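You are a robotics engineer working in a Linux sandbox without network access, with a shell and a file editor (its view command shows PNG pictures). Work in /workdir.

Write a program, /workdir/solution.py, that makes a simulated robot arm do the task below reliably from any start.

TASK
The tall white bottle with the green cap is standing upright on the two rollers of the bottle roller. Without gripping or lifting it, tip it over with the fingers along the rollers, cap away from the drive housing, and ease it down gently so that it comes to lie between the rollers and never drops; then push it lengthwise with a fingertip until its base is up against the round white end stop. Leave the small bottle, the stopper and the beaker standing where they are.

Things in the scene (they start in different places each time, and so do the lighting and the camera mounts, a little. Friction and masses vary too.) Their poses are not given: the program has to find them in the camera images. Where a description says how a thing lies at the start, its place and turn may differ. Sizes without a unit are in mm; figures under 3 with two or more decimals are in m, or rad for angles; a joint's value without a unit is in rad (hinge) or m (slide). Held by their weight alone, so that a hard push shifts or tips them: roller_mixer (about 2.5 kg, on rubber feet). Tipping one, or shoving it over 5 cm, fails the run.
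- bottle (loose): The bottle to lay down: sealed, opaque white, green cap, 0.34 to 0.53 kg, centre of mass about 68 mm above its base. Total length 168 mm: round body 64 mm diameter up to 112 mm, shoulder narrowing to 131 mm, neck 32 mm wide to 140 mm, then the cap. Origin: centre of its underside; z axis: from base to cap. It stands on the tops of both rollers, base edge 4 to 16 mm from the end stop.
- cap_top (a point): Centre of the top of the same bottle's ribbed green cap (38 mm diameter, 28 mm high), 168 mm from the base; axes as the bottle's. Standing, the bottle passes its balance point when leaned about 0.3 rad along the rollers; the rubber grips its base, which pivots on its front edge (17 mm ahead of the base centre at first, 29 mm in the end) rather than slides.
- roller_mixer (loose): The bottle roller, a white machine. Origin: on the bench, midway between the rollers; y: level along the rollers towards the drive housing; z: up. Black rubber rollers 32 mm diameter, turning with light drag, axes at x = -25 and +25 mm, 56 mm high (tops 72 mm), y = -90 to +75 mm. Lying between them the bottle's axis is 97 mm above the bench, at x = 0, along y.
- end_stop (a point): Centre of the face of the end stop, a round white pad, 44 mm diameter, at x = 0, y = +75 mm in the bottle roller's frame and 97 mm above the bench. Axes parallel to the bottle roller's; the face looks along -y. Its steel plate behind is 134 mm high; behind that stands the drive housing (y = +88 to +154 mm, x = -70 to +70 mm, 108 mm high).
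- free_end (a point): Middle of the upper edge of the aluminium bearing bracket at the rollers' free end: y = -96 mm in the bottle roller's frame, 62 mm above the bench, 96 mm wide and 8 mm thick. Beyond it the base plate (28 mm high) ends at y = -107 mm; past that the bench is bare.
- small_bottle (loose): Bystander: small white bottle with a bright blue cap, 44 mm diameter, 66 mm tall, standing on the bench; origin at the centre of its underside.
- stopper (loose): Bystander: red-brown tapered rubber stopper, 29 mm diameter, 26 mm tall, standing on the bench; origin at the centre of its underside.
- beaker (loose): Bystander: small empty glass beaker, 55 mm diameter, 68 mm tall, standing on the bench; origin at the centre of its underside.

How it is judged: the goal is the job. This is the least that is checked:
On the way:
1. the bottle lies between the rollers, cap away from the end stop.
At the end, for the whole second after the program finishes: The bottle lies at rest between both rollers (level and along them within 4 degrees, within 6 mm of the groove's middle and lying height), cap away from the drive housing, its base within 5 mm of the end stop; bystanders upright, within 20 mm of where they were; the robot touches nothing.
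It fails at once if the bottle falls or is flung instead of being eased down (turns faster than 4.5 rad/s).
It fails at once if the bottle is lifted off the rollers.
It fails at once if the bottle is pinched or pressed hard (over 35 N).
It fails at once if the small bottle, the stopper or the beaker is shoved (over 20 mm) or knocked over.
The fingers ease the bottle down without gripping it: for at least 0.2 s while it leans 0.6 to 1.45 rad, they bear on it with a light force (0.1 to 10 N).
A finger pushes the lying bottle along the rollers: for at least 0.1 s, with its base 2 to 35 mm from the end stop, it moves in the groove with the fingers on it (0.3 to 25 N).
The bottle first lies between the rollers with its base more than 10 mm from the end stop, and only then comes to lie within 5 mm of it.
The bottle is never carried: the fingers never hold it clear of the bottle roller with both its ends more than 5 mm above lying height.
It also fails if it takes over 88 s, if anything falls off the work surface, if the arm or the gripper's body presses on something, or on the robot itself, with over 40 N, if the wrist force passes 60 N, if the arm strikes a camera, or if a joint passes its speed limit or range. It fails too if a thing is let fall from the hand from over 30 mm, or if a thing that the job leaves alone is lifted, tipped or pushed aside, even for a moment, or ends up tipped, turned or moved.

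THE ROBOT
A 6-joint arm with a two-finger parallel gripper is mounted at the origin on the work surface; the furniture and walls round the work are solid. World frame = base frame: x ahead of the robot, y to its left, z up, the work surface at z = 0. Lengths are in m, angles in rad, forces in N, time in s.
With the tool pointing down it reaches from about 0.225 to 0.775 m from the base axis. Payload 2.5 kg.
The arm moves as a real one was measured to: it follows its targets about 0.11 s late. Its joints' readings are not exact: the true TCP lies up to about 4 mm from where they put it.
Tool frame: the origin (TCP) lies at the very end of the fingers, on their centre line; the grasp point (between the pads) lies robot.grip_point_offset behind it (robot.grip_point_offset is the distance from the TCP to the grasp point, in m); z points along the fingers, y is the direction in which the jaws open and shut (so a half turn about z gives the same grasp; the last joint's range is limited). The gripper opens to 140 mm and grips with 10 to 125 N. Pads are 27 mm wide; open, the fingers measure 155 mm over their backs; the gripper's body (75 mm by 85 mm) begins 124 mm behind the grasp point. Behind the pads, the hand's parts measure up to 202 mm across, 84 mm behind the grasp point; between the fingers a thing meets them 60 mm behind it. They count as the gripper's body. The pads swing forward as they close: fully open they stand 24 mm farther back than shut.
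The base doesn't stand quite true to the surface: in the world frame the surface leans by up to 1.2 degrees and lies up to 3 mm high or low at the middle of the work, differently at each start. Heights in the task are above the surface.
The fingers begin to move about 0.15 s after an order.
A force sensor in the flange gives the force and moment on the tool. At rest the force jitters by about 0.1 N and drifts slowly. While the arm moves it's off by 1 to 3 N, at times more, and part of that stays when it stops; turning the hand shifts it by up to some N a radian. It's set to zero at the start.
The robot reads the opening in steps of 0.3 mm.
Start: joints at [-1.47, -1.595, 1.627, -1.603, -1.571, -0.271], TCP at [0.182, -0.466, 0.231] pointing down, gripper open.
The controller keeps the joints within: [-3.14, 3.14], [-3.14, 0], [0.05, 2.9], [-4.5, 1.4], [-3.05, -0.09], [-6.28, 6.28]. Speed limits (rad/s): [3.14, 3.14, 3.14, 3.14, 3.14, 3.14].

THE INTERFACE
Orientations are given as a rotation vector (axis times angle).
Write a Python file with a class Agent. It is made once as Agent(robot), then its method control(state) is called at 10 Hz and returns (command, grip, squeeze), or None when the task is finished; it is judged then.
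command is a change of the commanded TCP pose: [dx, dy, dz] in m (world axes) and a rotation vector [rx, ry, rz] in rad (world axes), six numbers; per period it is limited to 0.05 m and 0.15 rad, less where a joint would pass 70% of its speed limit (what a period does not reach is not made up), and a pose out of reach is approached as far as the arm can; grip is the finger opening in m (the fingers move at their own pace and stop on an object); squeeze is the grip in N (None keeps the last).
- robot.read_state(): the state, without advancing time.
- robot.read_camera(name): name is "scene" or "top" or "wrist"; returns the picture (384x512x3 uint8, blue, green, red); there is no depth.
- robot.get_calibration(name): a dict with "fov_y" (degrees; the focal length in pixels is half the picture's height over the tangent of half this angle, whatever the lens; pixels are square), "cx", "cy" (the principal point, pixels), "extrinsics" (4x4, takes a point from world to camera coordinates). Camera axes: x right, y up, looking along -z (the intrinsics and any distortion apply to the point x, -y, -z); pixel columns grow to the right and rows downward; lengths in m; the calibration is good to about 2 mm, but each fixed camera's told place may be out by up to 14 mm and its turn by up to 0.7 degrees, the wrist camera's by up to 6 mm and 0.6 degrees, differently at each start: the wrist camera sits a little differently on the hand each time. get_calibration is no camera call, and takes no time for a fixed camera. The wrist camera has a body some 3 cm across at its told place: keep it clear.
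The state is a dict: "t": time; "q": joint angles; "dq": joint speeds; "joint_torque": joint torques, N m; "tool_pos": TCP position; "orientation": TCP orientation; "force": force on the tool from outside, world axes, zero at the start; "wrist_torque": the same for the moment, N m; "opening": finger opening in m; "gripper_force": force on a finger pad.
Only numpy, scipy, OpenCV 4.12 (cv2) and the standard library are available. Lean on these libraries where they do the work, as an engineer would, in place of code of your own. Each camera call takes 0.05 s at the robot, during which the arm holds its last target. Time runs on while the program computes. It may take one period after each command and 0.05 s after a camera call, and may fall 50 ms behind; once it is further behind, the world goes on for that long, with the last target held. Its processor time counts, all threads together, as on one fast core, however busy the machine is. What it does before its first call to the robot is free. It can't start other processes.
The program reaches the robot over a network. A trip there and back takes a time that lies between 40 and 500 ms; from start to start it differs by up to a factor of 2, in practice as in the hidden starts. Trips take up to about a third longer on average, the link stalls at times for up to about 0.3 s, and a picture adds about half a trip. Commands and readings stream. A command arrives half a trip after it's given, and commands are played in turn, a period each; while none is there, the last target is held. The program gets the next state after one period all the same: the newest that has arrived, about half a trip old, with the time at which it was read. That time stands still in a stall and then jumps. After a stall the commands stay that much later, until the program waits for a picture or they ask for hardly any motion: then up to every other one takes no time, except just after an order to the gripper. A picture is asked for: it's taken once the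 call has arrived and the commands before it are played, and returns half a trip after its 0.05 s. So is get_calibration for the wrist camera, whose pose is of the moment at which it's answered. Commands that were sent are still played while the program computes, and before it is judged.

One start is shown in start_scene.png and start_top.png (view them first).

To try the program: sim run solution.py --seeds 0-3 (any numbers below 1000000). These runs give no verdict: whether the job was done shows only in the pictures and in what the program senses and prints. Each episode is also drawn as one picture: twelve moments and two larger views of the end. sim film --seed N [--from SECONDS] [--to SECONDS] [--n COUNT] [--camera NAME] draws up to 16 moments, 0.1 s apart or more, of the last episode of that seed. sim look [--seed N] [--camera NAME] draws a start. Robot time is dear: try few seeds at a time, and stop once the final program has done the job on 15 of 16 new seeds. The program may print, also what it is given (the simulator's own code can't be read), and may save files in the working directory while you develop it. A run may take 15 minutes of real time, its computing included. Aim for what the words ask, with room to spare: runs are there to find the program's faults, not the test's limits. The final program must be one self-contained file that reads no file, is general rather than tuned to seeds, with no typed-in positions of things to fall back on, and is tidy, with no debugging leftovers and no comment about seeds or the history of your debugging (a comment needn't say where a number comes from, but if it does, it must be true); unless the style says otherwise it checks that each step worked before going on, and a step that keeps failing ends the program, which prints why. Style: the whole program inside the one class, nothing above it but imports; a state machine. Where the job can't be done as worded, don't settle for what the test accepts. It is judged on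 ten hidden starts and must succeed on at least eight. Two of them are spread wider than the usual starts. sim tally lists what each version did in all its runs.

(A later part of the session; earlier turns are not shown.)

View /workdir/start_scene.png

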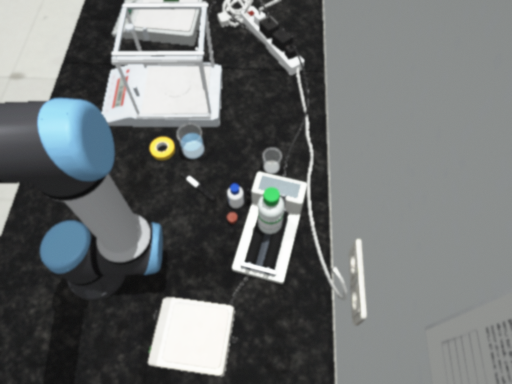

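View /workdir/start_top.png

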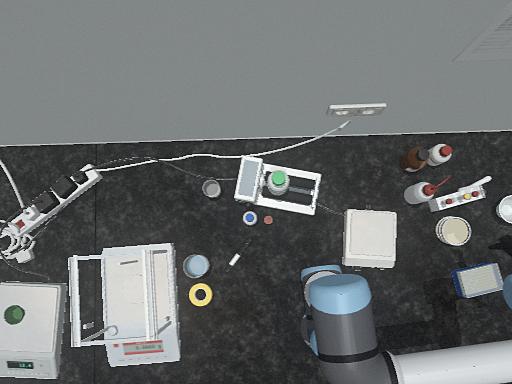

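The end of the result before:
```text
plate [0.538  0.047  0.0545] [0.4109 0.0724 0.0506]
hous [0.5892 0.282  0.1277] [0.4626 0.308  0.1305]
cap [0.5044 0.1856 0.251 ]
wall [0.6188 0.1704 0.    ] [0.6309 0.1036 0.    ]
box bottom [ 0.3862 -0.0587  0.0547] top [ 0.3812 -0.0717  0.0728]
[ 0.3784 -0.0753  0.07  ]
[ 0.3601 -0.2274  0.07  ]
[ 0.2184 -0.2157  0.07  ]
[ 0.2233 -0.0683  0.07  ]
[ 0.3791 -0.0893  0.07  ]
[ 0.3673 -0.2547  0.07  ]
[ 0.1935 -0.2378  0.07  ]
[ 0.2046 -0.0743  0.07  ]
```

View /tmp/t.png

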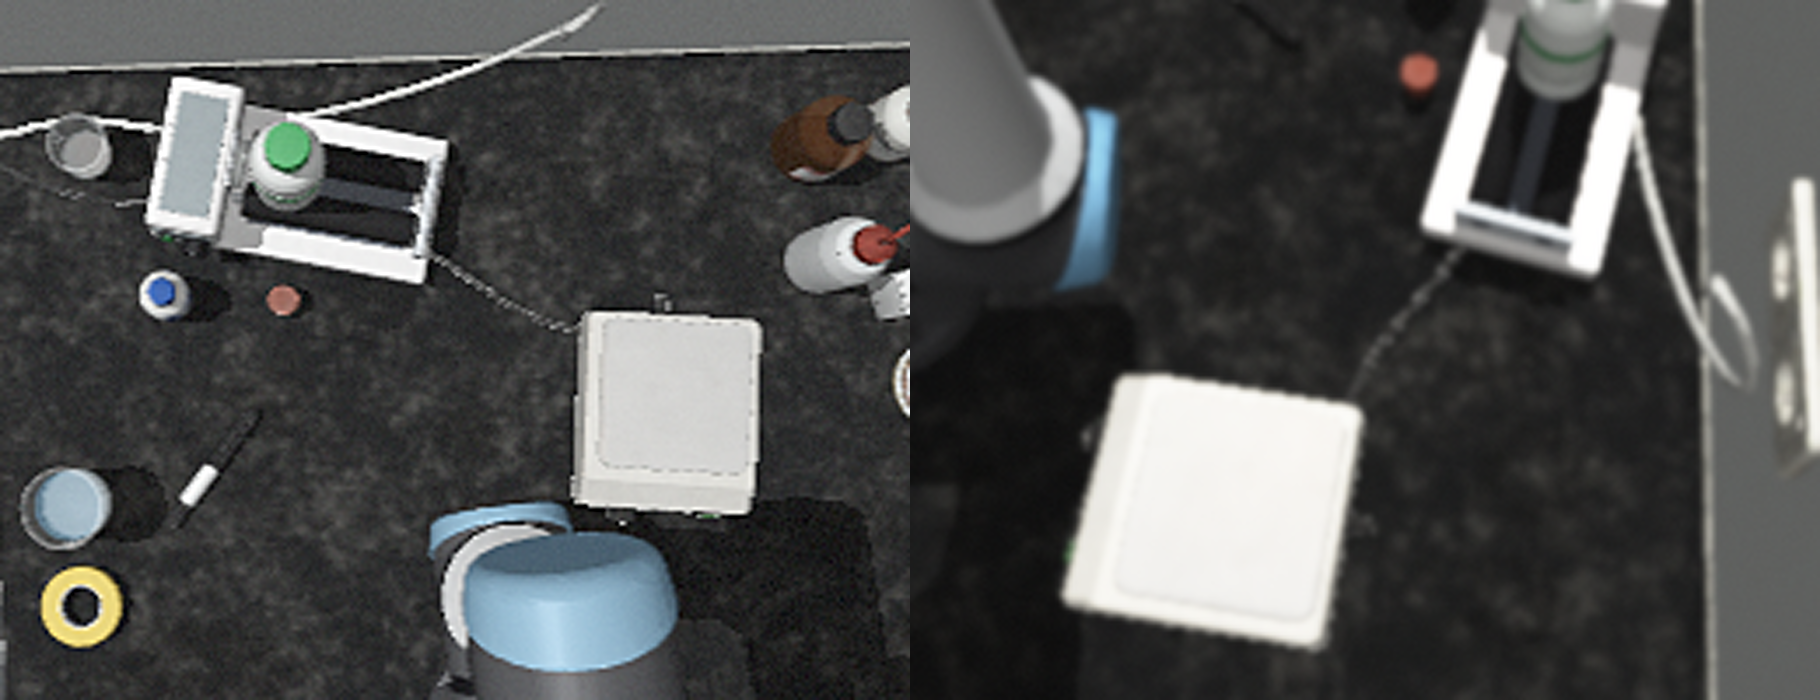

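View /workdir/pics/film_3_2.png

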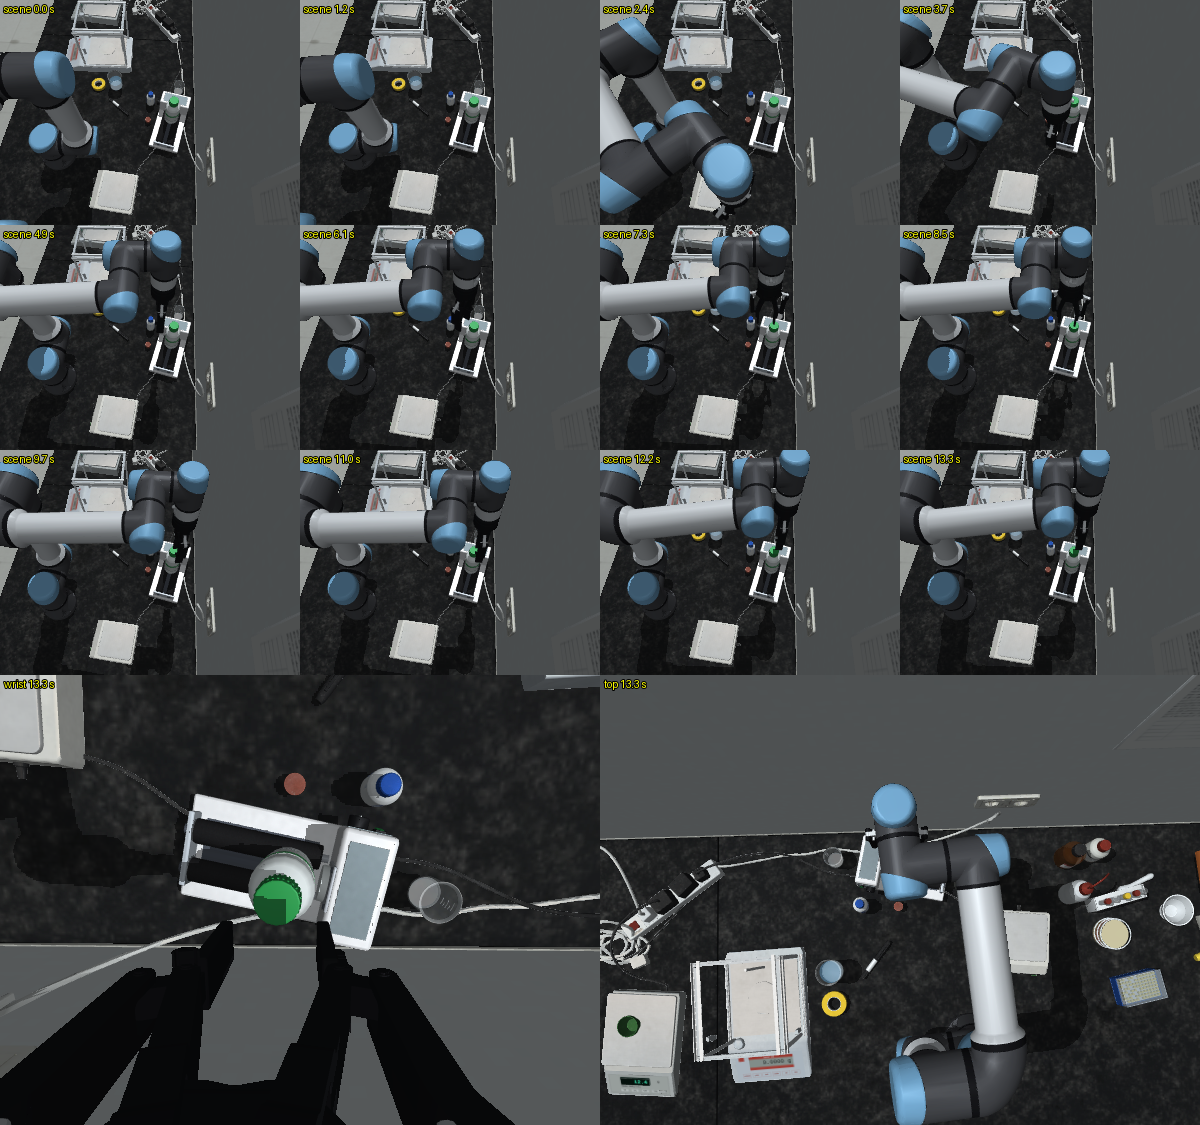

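```bash
cd /workdir; cat > solution.py <<'E'
import cv2
import numpy as np
from scipy.ndimage import gaussian_filter1d, map_coordinates
from scipy.optimize import least_squares
from scipy.spatial.transform import Rotation


class Agent:
    """Lays the bottle down on the bottle roller and pushes it against the end stop.

    The jaws straddle the cap loosely, one finger behind it and one ahead. The rear finger
    tips the bottle past its balance point, the front one takes its weight and lowers it.
    The shut fingertips then push on the cap until the end stop is felt.

    Each state is a generator: it yields one command per period and returns the name of the
    next state. Poses are 4x4 matrices; points are in the roller's frame unless said otherwise.
    """

    PERIOD = 0.1
    MAX_VISITS = 3

    # Bottle roller.
    HALF_WIDTH = 0.070
    PLATE_END, PLATE_TOP = -0.107, 0.028
    HOUSING_BACK, HOUSING_TOP = 0.154, 0.108
    ROLLER_X, ROLLER_Z, ROLLER_RADIUS, ROLLER_TOP = 0.025, 0.056, 0.016, 0.072
    STOP_Y, LYING_Z = 0.075, 0.097

    # Bottle.
    LENGTH, BODY_RADIUS, SHOULDER_TOP = 0.168, 0.032, 0.120
    CAP_RADIUS, CAP_HEIGHT = 0.019, 0.028
    STANDING_Y = 0.033            # middle of the range in which its centre may stand
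    PIVOT_FIRST, PIVOT_LAST = 0.017, 0.029

    # Hand.
    OPEN, STRADDLE, CLEAR = 0.140, 0.054, 0.096
    FINGER_LINK = 0.100           # the pads swing on links of this length
    FINGER_THICKNESS = 0.0075
    WRIST_DISTANCE = 0.344        # from the TCP back to the wrist's centre

    # Manoeuvre.
    TRAVEL_Z, VIEW_Z = 0.33, 0.27
    DEPTH_FIRST, DEPTH_LAST = 0.022, 0.018   # how far from the fingertip the cap's rim bears
    FINAL_TILT, PUSH_TILT = np.radians(52), np.radians(35)
    MAX_SIDE_LEAN = np.radians(25)
    TIP_RATE = 0.22
    OVERTRAVEL = 0.07             # lean past level by which the finger leaves the cap
    FORCE_LIMIT, STOP_FORCE = 18.0, 4.0
    GAP_TOLERANCE = 0.0025

    # Layout of the fitted parameters, and how far each is expected to stray from its first guess.
    PLACE, TURN, BOTTLE = slice(0, 3), slice(3, 6), slice(6, 8)
    MOUNT_SHIFT, MOUNT_TURN, BLUR = slice(8, 11), slice(11, 14), slice(14, 16)
    SPREAD = np.array([0.05, 0.05, 0.003, 0.012, 0.012, 0.2, 0.002, 0.006,
                       0.003, 0.003, 0.003, 0.006, 0.006, 0.006, 0.5, 0.5])

    def __init__(self, robot):
        self.robot = robot
        self.states = {
            "locate": self.locate, "survey": self.survey, "straddle": self.straddle,
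            "lay_down": self.lay_down, "inspect": self.inspect, "push": self.push,
        }
        self.visits = dict.fromkeys(self.states, 0)
        self.trouble = ""
        self.sensed = None        # newest robot state
        self.target = None        # commanded tool pose
        self.grip = self.OPEN
        self.camera = None        # wrist camera's calibration, with its told pose on the hand
        self.model = None         # fitted parameters
        self.cap_y = None         # y of the lying bottle's cap top
        self.running = self.locate()
        self.visits["locate"] = 1

    def control(self, state):
        self.sensed = state
        if self.target is None:
            self.target = self.tool_pose()
        while True:
            try:
                return next(self.running), self.grip, 10.0
            except StopIteration as finished:
                name = finished.value
            if name == "done":
                return None
            if name == "failed" or self.visits[name] == self.MAX_VISITS:
                print(f"Giving up: {self.trouble}")
                return None
            self.visits[name] += 1
            self.running = self.states[name]()

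    def setback(self, why, next_state):
        self.trouble = why
        print(f"{self.sensed['t']:.1f} s: {why}")
        return next_state

    # ------------------------------------------------------------------ states

    def locate(self):
        """Find the machine roughly from above, then swing the hand round to it."""
        self.model = self.find_machine(self.robot.read_camera("top"), self.robot.get_calibration("top"))
        if self.model is None:
            yield from self.hold(5)
            return self.setback("no bottle standing on the roller in the top picture", "locate")
        calibration = self.robot.get_calibration("wrist")
        on_hand = np.linalg.inv(calibration["extrinsics"] @ self.tool_pose())
        self.camera = dict(calibration, on_hand=on_hand)

        raised = self.target.copy()
        raised[2, 3] = self.TRAVEL_Z
        yield from self.move(raised)
        goal = self.survey_poses()[0]
        goal[2, 3] = self.TRAVEL_Z
        yield from self.swing(goal)
        return "survey"

    def survey(self):
        """Fit the machine, the bottle and the camera's mount to views a half turn apart."""
        self.grip = self.OPEN
        first, second, turning, last = self.survey_poses()
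        views = []
        for pose in (first, second):
            if self.target[:3, 0] @ pose[:3, 0] < 0:
                yield from self.move(turning)
            yield from self.move(pose)
            views.append((yield from self.look()))
        yield from self.move(turning)
        yield from self.move(last)
        views.append((yield from self.look()))

        model = self.fit_standing(views)
        if model is None:
            return self.setback("the wrist pictures do not match the roller and its bottle", "survey")
        self.model = model
        return "straddle"

    def straddle(self):
        """Lower the jaws round the cap without touching it."""
        around, self.grip = self.tipping_pose(self.start_lean())
        above = around.copy()
        above[2, 3] += self.DEPTH_FIRST + 0.015
        yield from self.move(above)
        yield from self.settle()
        if abs(self.sensed["opening"] - self.STRADDLE) > 0.002:
            return self.setback("the jaws did not reach their opening", "straddle")
        clear = yield from self.move(around, speed=0.025, force_limit=6.0)
        if not clear:
            yield from self.move(above)
            return self.setback("a finger struck the cap", "survey")
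        return "lay_down"

    def lay_down(self):
        """Lead the cap along its arc, then draw the finger out from under it."""
        start, end = self.start_lean(), np.pi / 2 + self.OVERTRAVEL
        unloaded = self.sensed["force"].copy()
        for share in self.ramp((end - start) / self.TIP_RATE):
            if np.linalg.norm(self.sensed["force"] - unloaded) > self.FORCE_LIMIT:
                # The bottle may be leaning on the finger: backing off would drop it.
                return self.setback("the hand met an obstacle while lowering the bottle", "failed")
            pose, self.grip = self.tipping_pose(start + share * (end - start))
            yield self.step_to(pose)
        yield from self.hold(3)
        yield from self.move(self.target @ self.pose((0, 0, -0.07)), speed=0.08)
        return "inspect"

    def inspect(self):
        """Check from above how the bottle lies and how far its base is from the end stop."""
        self.grip = self.OPEN
        raised = self.target.copy()
        raised[2, 3] = max(raised[2, 3], 0.20)
        yield from self.move(raised)
        yield from self.move(self.hand_pose((0, -0.07, self.VIEW_Z), 0.0))
        view = yield from self.look()
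        if self.still_standing(view):
            return self.setback("the bottle is still standing", "survey")
        self.cap_y = self.fit_lying(view)
        if self.cap_y is None:
            return self.setback("the bottle is not seen lying between the rollers", "inspect")
        gap = self.STOP_Y - self.LENGTH - self.cap_y
        print(f"The bottle lies {gap * 1000:.1f} mm from the end stop.")
        if gap < self.GAP_TOLERANCE:
            return "done"
        self.trouble = "the bottle does not reach the end stop"
        return "push"

    def push(self):
        """Slide the bottle most of the way, then inch on until the end stop is felt."""
        self.grip = 0.0
        seated = self.STOP_Y - self.LENGTH
        behind = self.cap_y - 0.012
        yield from self.move(self.pushing_pose(behind - 0.01, rise=0.06))
        yield from self.move(self.pushing_pose(behind), speed=0.08)
        yield from self.settle()
        along = self.machine_pose(self.model)[:3, 1]
        unloaded = self.sensed["force"].copy()

        y = seated - 0.004
        free = yield from self.move(self.pushing_pose(y), speed=0.02, force_limit=self.FORCE_LIMIT)
        yield from self.settle()
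        sliding = None
        while free and y < seated + 0.005:
            y += 0.0005
            yield self.step_to(self.pushing_pose(y))
            yield from self.settle()
            force = (unloaded - self.sensed["force"]) @ along
            sliding = force if sliding is None else sliding
            free = force < min(sliding + self.STOP_FORCE, self.FORCE_LIMIT)

        back = self.target.copy()
        back[:3, 3] -= 0.02 * along
        yield from self.move(back, speed=0.05)
        yield from self.move(self.target @ self.pose((0, 0, -0.06)))
        return "inspect"

    # ------------------------------------------------------------------ hand poses

    @staticmethod
    def pose(position=(0, 0, 0), rotvec=(0, 0, 0)):
        matrix = np.eye(4)
        matrix[:3, :3] = Rotation.from_rotvec(rotvec).as_matrix()
        matrix[:3, 3] = position
        return matrix

    @staticmethod
    def transform(pose, points):
        return np.asarray(points) @ pose[:3, :3].T + pose[:3, 3]

    def tool_pose(self):
        return self.pose(self.sensed["tool_pos"], self.sensed["orientation"])

    def machine_pose(self, model):
        tilt_x, tilt_y, yaw = model[self.TURN]
        return self.pose(model[self.PLACE], (tilt_x, tilt_y, 0)) @ self.pose(rotvec=(0, 0, yaw))

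    def hand_pose(self, point, tilt, hand_point=(0, 0, 0)):
        """World pose that puts hand_point (tool frame) at point, jaws opening along the rollers.

        The hand points down, tilted back towards the free end, with its camera on the robot's
        side. As it tilts it also turns about the pads' normal, so that the wrist moves parallel
        to the wall behind the machine and not towards it.
        """
        machine = self.machine_pose(self.model)
        tilted = machine @ self.pose(point, (tilt, 0, 0)) @ self.pose(rotvec=(0, np.pi, 0))
        drift = tilted[0, 3] - self.WRIST_DISTANCE * tilted[0, 2] - machine[0, 3]
        share = min(tilt / self.PUSH_TILT, 1.0) if tilt > 0 else 0.0
        lean = np.clip(-share * drift / self.WRIST_DISTANCE, -self.MAX_SIDE_LEAN, self.MAX_SIDE_LEAN)
        return tilted @ self.pose(rotvec=(0, lean, 0)) @ self.pose(-np.asarray(hand_point))

    def survey_poses(self):
        """Two views with the camera over the rollers, a place to turn round, a view over the cap."""
        def turned(point, angle):
            return self.hand_pose(point, 0.0) @ self.pose(rotvec=(0, 0, angle))

        return (turned((-0.07, -0.06, self.VIEW_Z + 0.01), np.pi),
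                turned((-0.07, 0.05, self.VIEW_Z + 0.01), np.pi),
                turned((-0.07, 0.04, self.VIEW_Z + 0.02), np.pi / 4),
                turned((0.0, 0.03, self.VIEW_Z + 0.01), 0.0))

    def start_lean(self):
        """The (backward) lean whose tipping pose has the standing cap midway between the pads."""
        return -(self.STRADDLE / 2 - self.CAP_RADIUS) / self.LENGTH

    def cap_rim(self, lean):
        """Leading point of the cap's top rim, as the bottle rolls over its base edge."""
        leans = np.linspace(0, lean, 30)
        pivot = self.PIVOT_FIRST + (self.PIVOT_LAST - self.PIVOT_FIRST) * np.sin(leans)
        x, y = self.model[self.BOTTLE]
        sin, cos = np.sin(lean), np.cos(lean)
        sunk = (self.ROLLER_TOP + self.PIVOT_LAST - self.LYING_Z) * sin ** 2
        base_y = y - np.trapezoid(pivot * np.sin(leans), leans)
        base_z = self.ROLLER_TOP + pivot[-1] * sin - sunk
        return np.array([x * cos,
                         base_y - self.LENGTH * sin - self.CAP_RADIUS * cos,
                         base_z + self.LENGTH * cos - self.CAP_RADIUS * sin])

    def pad_setback(self, opening):
        """How far behind the TCP the fingertips stand at this opening."""
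        return self.FINGER_LINK - np.sqrt(self.FINGER_LINK ** 2 - (opening / 2 - 0.005) ** 2)

    def tipping_pose(self, lean):
        """Pose and opening with the front pad under the cap of a bottle at this lean.

        Well past the balance point the jaws open, to keep the rear finger off the shoulder.
        """
        share = np.clip(lean / (np.pi / 2), 0, 1)
        opening = np.interp(lean, (0.55, 1.2), (self.STRADDLE, self.CLEAR))
        depth = self.DEPTH_FIRST + share * (self.DEPTH_LAST - self.DEPTH_FIRST)
        on_pad = (0, -opening / 2, -depth - self.pad_setback(opening))
        return self.hand_pose(self.cap_rim(lean), share * self.FINAL_TILT, on_pad), opening

    def pushing_pose(self, y, rise=0.0):
        """Pose with the leading edge of the shut fingertips on the lying bottle's axis."""
        return self.hand_pose((0, y, self.LYING_Z + rise), self.PUSH_TILT, (0, self.FINGER_THICKNESS, 0))

    # ------------------------------------------------------------------ motion

    @staticmethod
    def offset(start, end):
        """Shift and rotation vector, in world axes, from one pose to another."""
        turn = Rotation.from_matrix(end[:3, :3] @ start[:3, :3].T)
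        return np.r_[end[:3, 3] - start[:3, 3], turn.as_rotvec()]

    def step_to(self, pose):
        command = self.offset(self.target, pose)
        self.target = pose
        return command

    def ramp(self, seconds):
        """Shares of a path, one per period, with a soft start and stop."""
        steps = int(seconds / self.PERIOD) + 5
        count = np.arange(1, steps + 1)
        pace = np.minimum(np.minimum(count, count[::-1]), 5)
        return np.cumsum(pace) / pace.sum()

    def move(self, goal, speed=0.25, turn_rate=1.1, force_limit=np.inf):
        """Move in a straight line. Stops and returns False if the force changes by over the limit."""
        start, unloaded = self.target, self.sensed["force"].copy()
        shift, turn = np.split(self.offset(start, goal), 2)
        for share in self.ramp(max(np.linalg.norm(shift) / speed, np.linalg.norm(turn) / turn_rate)):
            if np.linalg.norm(self.sensed["force"] - unloaded) > force_limit:
                return False
            pose = self.pose(rotvec=share * turn) @ start
            pose[:3, 3] = start[:3, 3] + share * shift
            yield self.step_to(pose)
        return True

    def swing(self, goal, turn_rate=0.8):
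        """Move to a distant pose on an arc round the robot's base."""
        start = self.target
        angle = np.arctan2(goal[1, 3], goal[0, 3]) - np.arctan2(start[1, 3], start[0, 3])
        shift, turn = np.split(self.offset(start, self.pose(rotvec=(0, 0, -angle)) @ goal), 2)
        for share in self.ramp((abs(angle) + np.linalg.norm(turn)) / turn_rate):
            pose = self.pose(rotvec=share * turn) @ start
            pose[:3, 3] = start[:3, 3] + share * shift
            yield self.step_to(self.pose(rotvec=(0, 0, share * angle)) @ pose)

    def hold(self, periods):
        for _ in range(periods):
            yield np.zeros(6)

    def settle(self, patience=25):
        """Wait until the readings, which come late, show the arm at its target."""
        for _ in range(patience):
            yield np.zeros(6)
            shift, turn = np.split(self.offset(self.tool_pose(), self.target), 2)
            if np.linalg.norm(shift) < 0.0002 and np.linalg.norm(turn) < 0.002:
                return

    def look(self):
        """A wrist picture taken at rest, with the tool's pose."""
        yield from self.settle()
        picture = self.robot.read_camera("wrist")
        yield from self.hold(1)
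        return {"tool": self.tool_pose(), "channels": self.channels(picture)}

    # ------------------------------------------------------------------ vision

    @staticmethod
    def channels(picture):
        """Brightness and greenness, both about 0 to 1; the greenness changes little in shadow."""
        blue, green, red = cv2.split(picture.astype(np.float32) / 255)
        return (blue + green + red) / 3, 2 * (green - np.maximum(red, blue)) / (green + 0.15)

    @staticmethod
    def green_blobs(greenness, min_area):
        """Centres of the green patches, largest first."""
        _, _, stats, centres = cv2.connectedComponentsWithStats((greenness > 0.4).astype(np.uint8))
        areas = stats[1:, cv2.CC_STAT_AREA]
        return [centres[1 + i] for i in np.argsort(-areas) if areas[i] >= min_area]

    @staticmethod
    def focal_length(calibration):
        return 192 / np.tan(np.radians(calibration["fov_y"]) / 2)

    def project(self, calibration, to_camera, points):
        x, y, z = np.moveaxis(self.transform(to_camera, points), -1, 0)
        scale = self.focal_length(calibration) / -z
        return np.stack([calibration["cx"] + scale * x, calibration["cy"] - scale * y], -1)

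    def back_project(self, calibration, to_camera, pixel, height):
        """The point at this height that is seen at the pixel."""
        camera = np.linalg.inv(to_camera)
        ray = camera[:3, :3] @ (pixel[0] - calibration["cx"], calibration["cy"] - pixel[1],
                                -self.focal_length(calibration))
        return camera[:3, 3] + ray * (height - camera[2, 3]) / ray[2]

    @staticmethod
    def sample(channel, pixels):
        return map_coordinates(channel, [pixels[..., 1], pixels[..., 0]], order=1, mode="nearest")

    def find_machine(self, picture, calibration):
        """Rough model: the green cap round which the machine's white and black pattern fits best."""
        brightness, greenness = self.channels(picture)
        to_camera = calibration["extrinsics"]
        along = np.linspace(-0.085, -0.015, 8)
        white = [(x, y, self.PLATE_TOP) for x in (-0.06, 0.06) for y in along]
        white += [(x, y, self.HOUSING_TOP) for x in np.linspace(-0.06, 0.06, 5) for y in (0.10, 0.145)]
        black = [(x, y, self.ROLLER_TOP) for x in (-self.ROLLER_X, self.ROLLER_X) for y in along]
        black += [(x, y, self.PLATE_TOP) for x in (-0.082, 0.082) for y in along]
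        best, best_contrast = None, 0.25
        for pixel in self.green_blobs(greenness, 40):
            cap = self.back_project(calibration, to_camera, pixel, self.ROLLER_TOP + self.LENGTH - 0.005)
            for yaw in np.radians(np.arange(-180, 180, 2)):
                machine = self.pose((cap[0], cap[1], 0), (0, 0, yaw)) @ self.pose((0, -self.STANDING_Y, 0))
                values = self.sample(brightness, self.project(calibration, to_camera @ machine, white + black))
                contrast = values[:len(white)].mean() - values[len(white):].mean()
                if contrast > best_contrast:
                    best_contrast = contrast
                    best = np.zeros(len(self.SPREAD))
                    best[self.PLACE], best[self.TURN] = machine[:3, 3], (0, 0, yaw)
                    best[self.BOTTLE] = 0, self.STANDING_Y
        return best

    def mount(self, model):
        """The wrist camera's pose on the hand, as fitted."""
        return self.camera["on_hand"] @ self.pose(model[self.MOUNT_SHIFT], model[self.MOUNT_TURN])

    def to_wrist_camera(self, model, view):
        return np.linalg.inv(view["tool"] @ self.mount(model)) @ self.machine_pose(model)

    def bottle_pose(self, model, lying):
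        x, y = model[self.BOTTLE]
        if lying:
            return self.pose((x, y, self.LYING_Z), (np.pi / 2, 0, 0))
        return self.pose((x, y, self.ROLLER_TOP))

    @staticmethod
    def cylinder(radius, bottom, top):
        angles = np.linspace(0, 2 * np.pi, 36, endpoint=False)
        return np.array([(radius * np.cos(a), radius * np.sin(a), z) for z in (bottom, top) for a in angles])

    def machine_edges(self, eye):
        """Points on the machine's white-to-black edges seen from eye, with each edge's
        direction and the direction in which its black side lies."""
        edges = []
        for side in (-1, 1):
            x = side * self.HALF_WIDTH
            if side * eye[0] < self.HALF_WIDTH + 0.015:
                edges += [((x, y, self.PLATE_TOP), (0, 1, 0), (side, 0, 0)) for y in np.linspace(-0.095, 0.05, 16)]
                edges += [((x, y, self.HOUSING_TOP), (0, 1, 0), (side, 0, 0)) for y in np.linspace(0.1, 0.14, 6)]
            edges += [((side * x, self.PLATE_END, self.PLATE_TOP), (1, 0, 0), (0, -1, 0))
                      for x in np.linspace(0.052, 0.062, 4)]
            centre = np.array([side * self.ROLLER_X, 0, self.ROLLER_Z])
            sight = eye - centre
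            rim = side * self.ROLLER_RADIUS * np.array([sight[2], 0, -sight[0]]) / np.hypot(sight[0], sight[2])
            edges += [(centre + rim + (0, y, 0), (0, 1, 0), (-side, 0, 0)) for y in np.linspace(-0.08, 0.04, 14)]
        edges += [((x, self.HOUSING_BACK, self.HOUSING_TOP), (1, 0, 0), (0, 1, 0))
                  for x in np.linspace(-0.055, 0.055, 12)]
        return np.moveaxis(np.array(edges), 1, 0)

    def machine_outline(self, model, view, lying):
        """Edge points of the machine that the bottle does not hide, and their normals in the picture."""
        to_camera = self.to_wrist_camera(model, view)
        points, along, black = self.machine_edges(np.linalg.inv(to_camera)[:3, 3])
        pixels, ahead, aside = (self.project(self.camera, to_camera, points + 0.001 * step)
                                for step in (0, along, black))
        normals = (ahead - pixels) @ np.array([[0, -1], [1, 0]])
        normals *= np.sign(np.sum(normals * (aside - pixels), 1, keepdims=True))
        normals /= np.linalg.norm(normals, axis=1, keepdims=True)
        bottle = np.r_[self.cylinder(self.BODY_RADIUS, 0, self.SHOULDER_TOP),
                       self.cylinder(self.CAP_RADIUS, self.SHOULDER_TOP, self.LENGTH)]
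        hull = cv2.convexHull(
            self.project(self.camera, to_camera @ self.bottle_pose(model, lying), bottle).astype(np.float32))
        seen = np.array([cv2.pointPolygonTest(hull, tuple(pixel), True) < -3 for pixel in pixels])
        return points[seen], normals[seen]

    def cap_outline(self, model, view, lying):
        """Points on the cap's outline, in the bottle's frame, and their normals in the picture."""
        points = self.cylinder(self.CAP_RADIUS, self.LENGTH - self.CAP_HEIGHT, self.LENGTH)
        pixels = self.project(self.camera, self.to_wrist_camera(model, view) @ self.bottle_pose(model, lying), points)
        corners = cv2.convexHull(pixels.astype(np.float32), returnPoints=False).ravel()
        following = np.roll(corners, -1)
        sides = pixels[following] - pixels[corners]
        lengths = np.linalg.norm(sides, axis=1)
        normals = sides @ np.array([[0, -1], [1, 0]]) / lengths[:, None]
        # Evenly spaced points round the outline.
        ends = np.cumsum(lengths)
        marks = (np.arange(40) + 0.5) / 40 * ends[-1]
        side = np.searchsorted(ends, marks)
        back = ((ends[side] - marks) / lengths[side])[:, None]
        return back * points[corners[side]] + (1 - back) * points[following[side]], normals[side]

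    def unobstructed(self, model, pixels):
        """Which pixels are inside the picture and clear of the open fingers."""
        setback = self.pad_setback(self.OPEN)
        tips = self.project(self.camera, np.linalg.inv(self.mount(model)),
                            [(0.0135, side * self.OPEN / 2, -setback) for side in (-1, 1)])
        u, v = pixels.T
        above = v < tips[:, 1].min() - 10
        between = (u > tips[:, 0].min() + 12) & (u < tips[:, 0].max() - 12) & (v < tips[:, 1].max() + 70)
        return (above | between) & (u > 4) & (u < 507) & (v > 4)

    def match_edges(self, model, views, lying, reach):
        """Look up to reach pixels across each outline point for the steepest fall of its channel."""
        offsets = np.arange(-reach, reach + 0.01, 0.125)
        matches = []
        for view in views:
            for kind, outline in enumerate((self.machine_outline, self.cap_outline)):
                points, normals = outline(model, view, lying)
                pixels = self.edge_pixels(model, view, lying, kind, points)
                profiles = self.sample(view["channels"][kind], pixels[:, None] + offsets[:, None] * normals[:, None])
                fall = -8 * gaussian_filter1d(profiles, 5, axis=1, order=1, mode="nearest")
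                visible = self.unobstructed(model, pixels)
                keep = visible & (fall.max(1) > 0.04)
                found = pixels + offsets[fall.argmax(1), None] * normals
                matches.append((view, kind, points[keep], normals[keep], found[keep], visible.sum()))
        return matches

    def edge_pixels(self, model, view, lying, kind, points):
        to_camera = self.to_wrist_camera(model, view)
        return self.project(self.camera, to_camera @ self.bottle_pose(model, lying) if kind else to_camera, points)

    def edge_errors(self, model, matches, lying):
        return [np.sum((self.edge_pixels(model, view, lying, kind, points) - found) * normals, 1)
                + model[self.BLUR][kind] for view, kind, points, normals, found, _ in matches]

    def fit_edges(self, model, guess, spread, views, lying, reaches):
        """Refine the model on the pictures' edges. None unless most outline points then agree."""
        def residuals(change):
            errors = self.edge_errors(guess + change * spread, matches, lying)
            return np.concatenate(errors + [0.7 * change])

        for reach in reaches:
            matches = self.match_edges(model, views, lying, reach)
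            change = least_squares(residuals, (model - guess) / spread, loss=self.robust_loss(len(guess), reach / 6),
                                   max_nfev=12).x
            model = guess + change * spread
        errors = self.edge_errors(model, matches, lying)
        agree = all(np.sum(np.abs(error) < 1.2) >= max(15, 0.55 * match[-1]) for error, match in zip(errors, matches))
        return model if agree else None

    @staticmethod
    def robust_loss(prior_count, scale):
        """Cauchy loss on the edge errors, squares on the priors that follow them."""
        def loss(squares):
            ratio = 1 + squares / scale ** 2
            rho = np.array([scale ** 2 * np.log(ratio), 1 / ratio, np.zeros_like(ratio)])
            rho[0, -prior_count:], rho[1, -prior_count:] = squares[-prior_count:], 1
            return rho
        return loss

    def fit_standing(self, views):
        """Model from the survey's views: first from the cap's centres, then from all edges."""
        blobs = [self.green_blobs(view["channels"][1], 600) for view in views]
        if not all(blobs):
            return None
        guess = self.model.copy()
        middle = (0, 0, self.LENGTH - self.CAP_HEIGHT / 2)

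        def residuals(change):
            model = guess + change * self.SPREAD
            errors = [self.edge_pixels(model, view, False, 1, middle) - found[0] for view, found in zip(views, blobs)]
            return np.concatenate(errors + [change])

        model = guess + least_squares(residuals, np.zeros(len(guess))).x * self.SPREAD
        return self.fit_edges(model, guess, self.SPREAD, views, False, (9, 6, 4, 3))

    def still_standing(self, view):
        top = self.edge_pixels(self.model, view, False, 1, [(0, 0, self.LENGTH)])
        return self.sample(view["channels"][1], top)[0] > 0.4

    def fit_lying(self, view):
        """y of the cap's top, or None unless the bottle lies in the groove, cap at the free end."""
        to_camera = self.to_wrist_camera(self.model, view)
        for pixel in self.green_blobs(view["channels"][1], 200):
            x, y, _ = self.back_project(self.camera, to_camera, pixel, self.LYING_Z)
            if abs(x) > 0.01 or not -0.2 < y < -0.06:
                continue
            guess, spread = self.model.copy(), np.full(len(self.model), 1e-6)
            guess[self.BOTTLE] = 0, y + self.LENGTH - self.CAP_HEIGHT / 2
            spread[self.PLACE], spread[self.TURN], spread[self.BOTTLE] = (0.003, 0.003, 0.001), 0.002, 0.01
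            model = self.fit_edges(guess, guess, spread, [view], True, (6, 4, 3))
            if model is not None and abs(model[self.BOTTLE][0]) < 0.004:
                self.model[self.PLACE], self.model[self.TURN] = model[self.PLACE], model[self.TURN]
                return model[self.BOTTLE][1] - self.LENGTH
        return None
E
cat > off.py <<'E'
import pickle,glob,time,numpy as np,cv2,sys
from solution import Agent
np.set_printoptions(precision=4,suppress=True,linewidth=170)
def draw(a,m,v,im,lying,k=3):
    o=cv2.resize(im,None,fx=k,fy=k,interpolation=2)
    M=a.match_edges(m,[v],lying,3);E=a.edge_errors(m,M,lying)
    for (vv,kind,p,n,f,c),e in zip(M,E):
        print('   kind',kind,c,len(e),(abs(e)<1.2).sum(),np.round(np.median(abs(e)),2))
        for q,ee in zip(a.edge_pixels(m,v,lying,kind,p),e): cv2.circle(o,tuple(((q+.5)*k-.5).round().astype(int)),2,(0,0,255) if abs(ee)>.7 else (255,0,0),-1)
    for op in ([a.grip]):
        tips=a.project(a.camera,np.linalg.inv(a.mount(m)),[(x,s*(op/2+t),-a.pad_setback(op)) for s in(-1,1) for x in (-.0135,.0135) for t in (0,.0075)])
        for q in tips: cv2.circle(o,tuple(((q+.5)*k-.5).round().astype(int)),2,(0,255,255),-1)
    return o
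if __name__=='__main__':
  for i,f in enumerate(sorted(glob.glob('d/v_*'))):
    d=pickle.load(open(f,'rb'));a=Agent(None);t=time.time()
    a.model=a.find_machine(*d['top']);print(a.model[:8],time.time()-t)
    vs=[dict(tool=a.pose(s['tool_pos'],s['orientation']),channels=a.channels(im)) for im,c,s in d['views']]
    c=d['views'][0][1];a.camera=dict(c,on_hand=np.linalg.inv(c['extrinsics']@vs[0]['tool']))
    a.grip=.054;idx=[0,3] if i==0 else [0,2,3]
    t=time.time();m=a.fit_standing([vs[j] for j in idx]);print(m,time.time()-t)
    cv2.imwrite(f'/tmp/f{i}.png',np.hstack([draw(a,m,vs[j],d['views'][j][0],False)[100:800,300:1150] for j in (0,3)]))
  cv2.imwrite('/tmp/f.png',np.vstack([cv2.imread(f'/tmp/f{i}.png') for i in (0,1)]))
E
python3 off.py
```

View /tmp/f.png

```text
[0.4748 0.2842 0.     0.     0.     0.1745 0.     0.033 ] 0.027768611907958984
[ 0.481   0.2676 -0.0033 -0.006   0.0142  0.1616  0.0021  0.0323  0.0047  0.0045  0.0043 -0.0009 -0.0015 -0.0004 -0.0626 -0.0945] 0.24770092964172363
   kind 0 89 89 89 0.19
   kind 1 40 40 38 0.28
   kind 0 72 66 53 0.19
   kind 1 40 40 39 0.22
[ 0.507   0.1576  0.      0.      0.     -0.2793  0.      0.033 ] 0.022102832794189453
[ 0.4967  0.1552 -0.0038  0.0114 -0.0015 -0.2088  0.002   0.0364  0.001   0.0064  0.0053 -0.0034  0.0058  0.0047  0.092  -0.4039] 0.28333473205566406
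   kind 0 89 89 87 0.28
   kind 1 40 40 40 0.35
   kind 0 78 76 71 0.16
   kind 1 40 40 37 0.47
```

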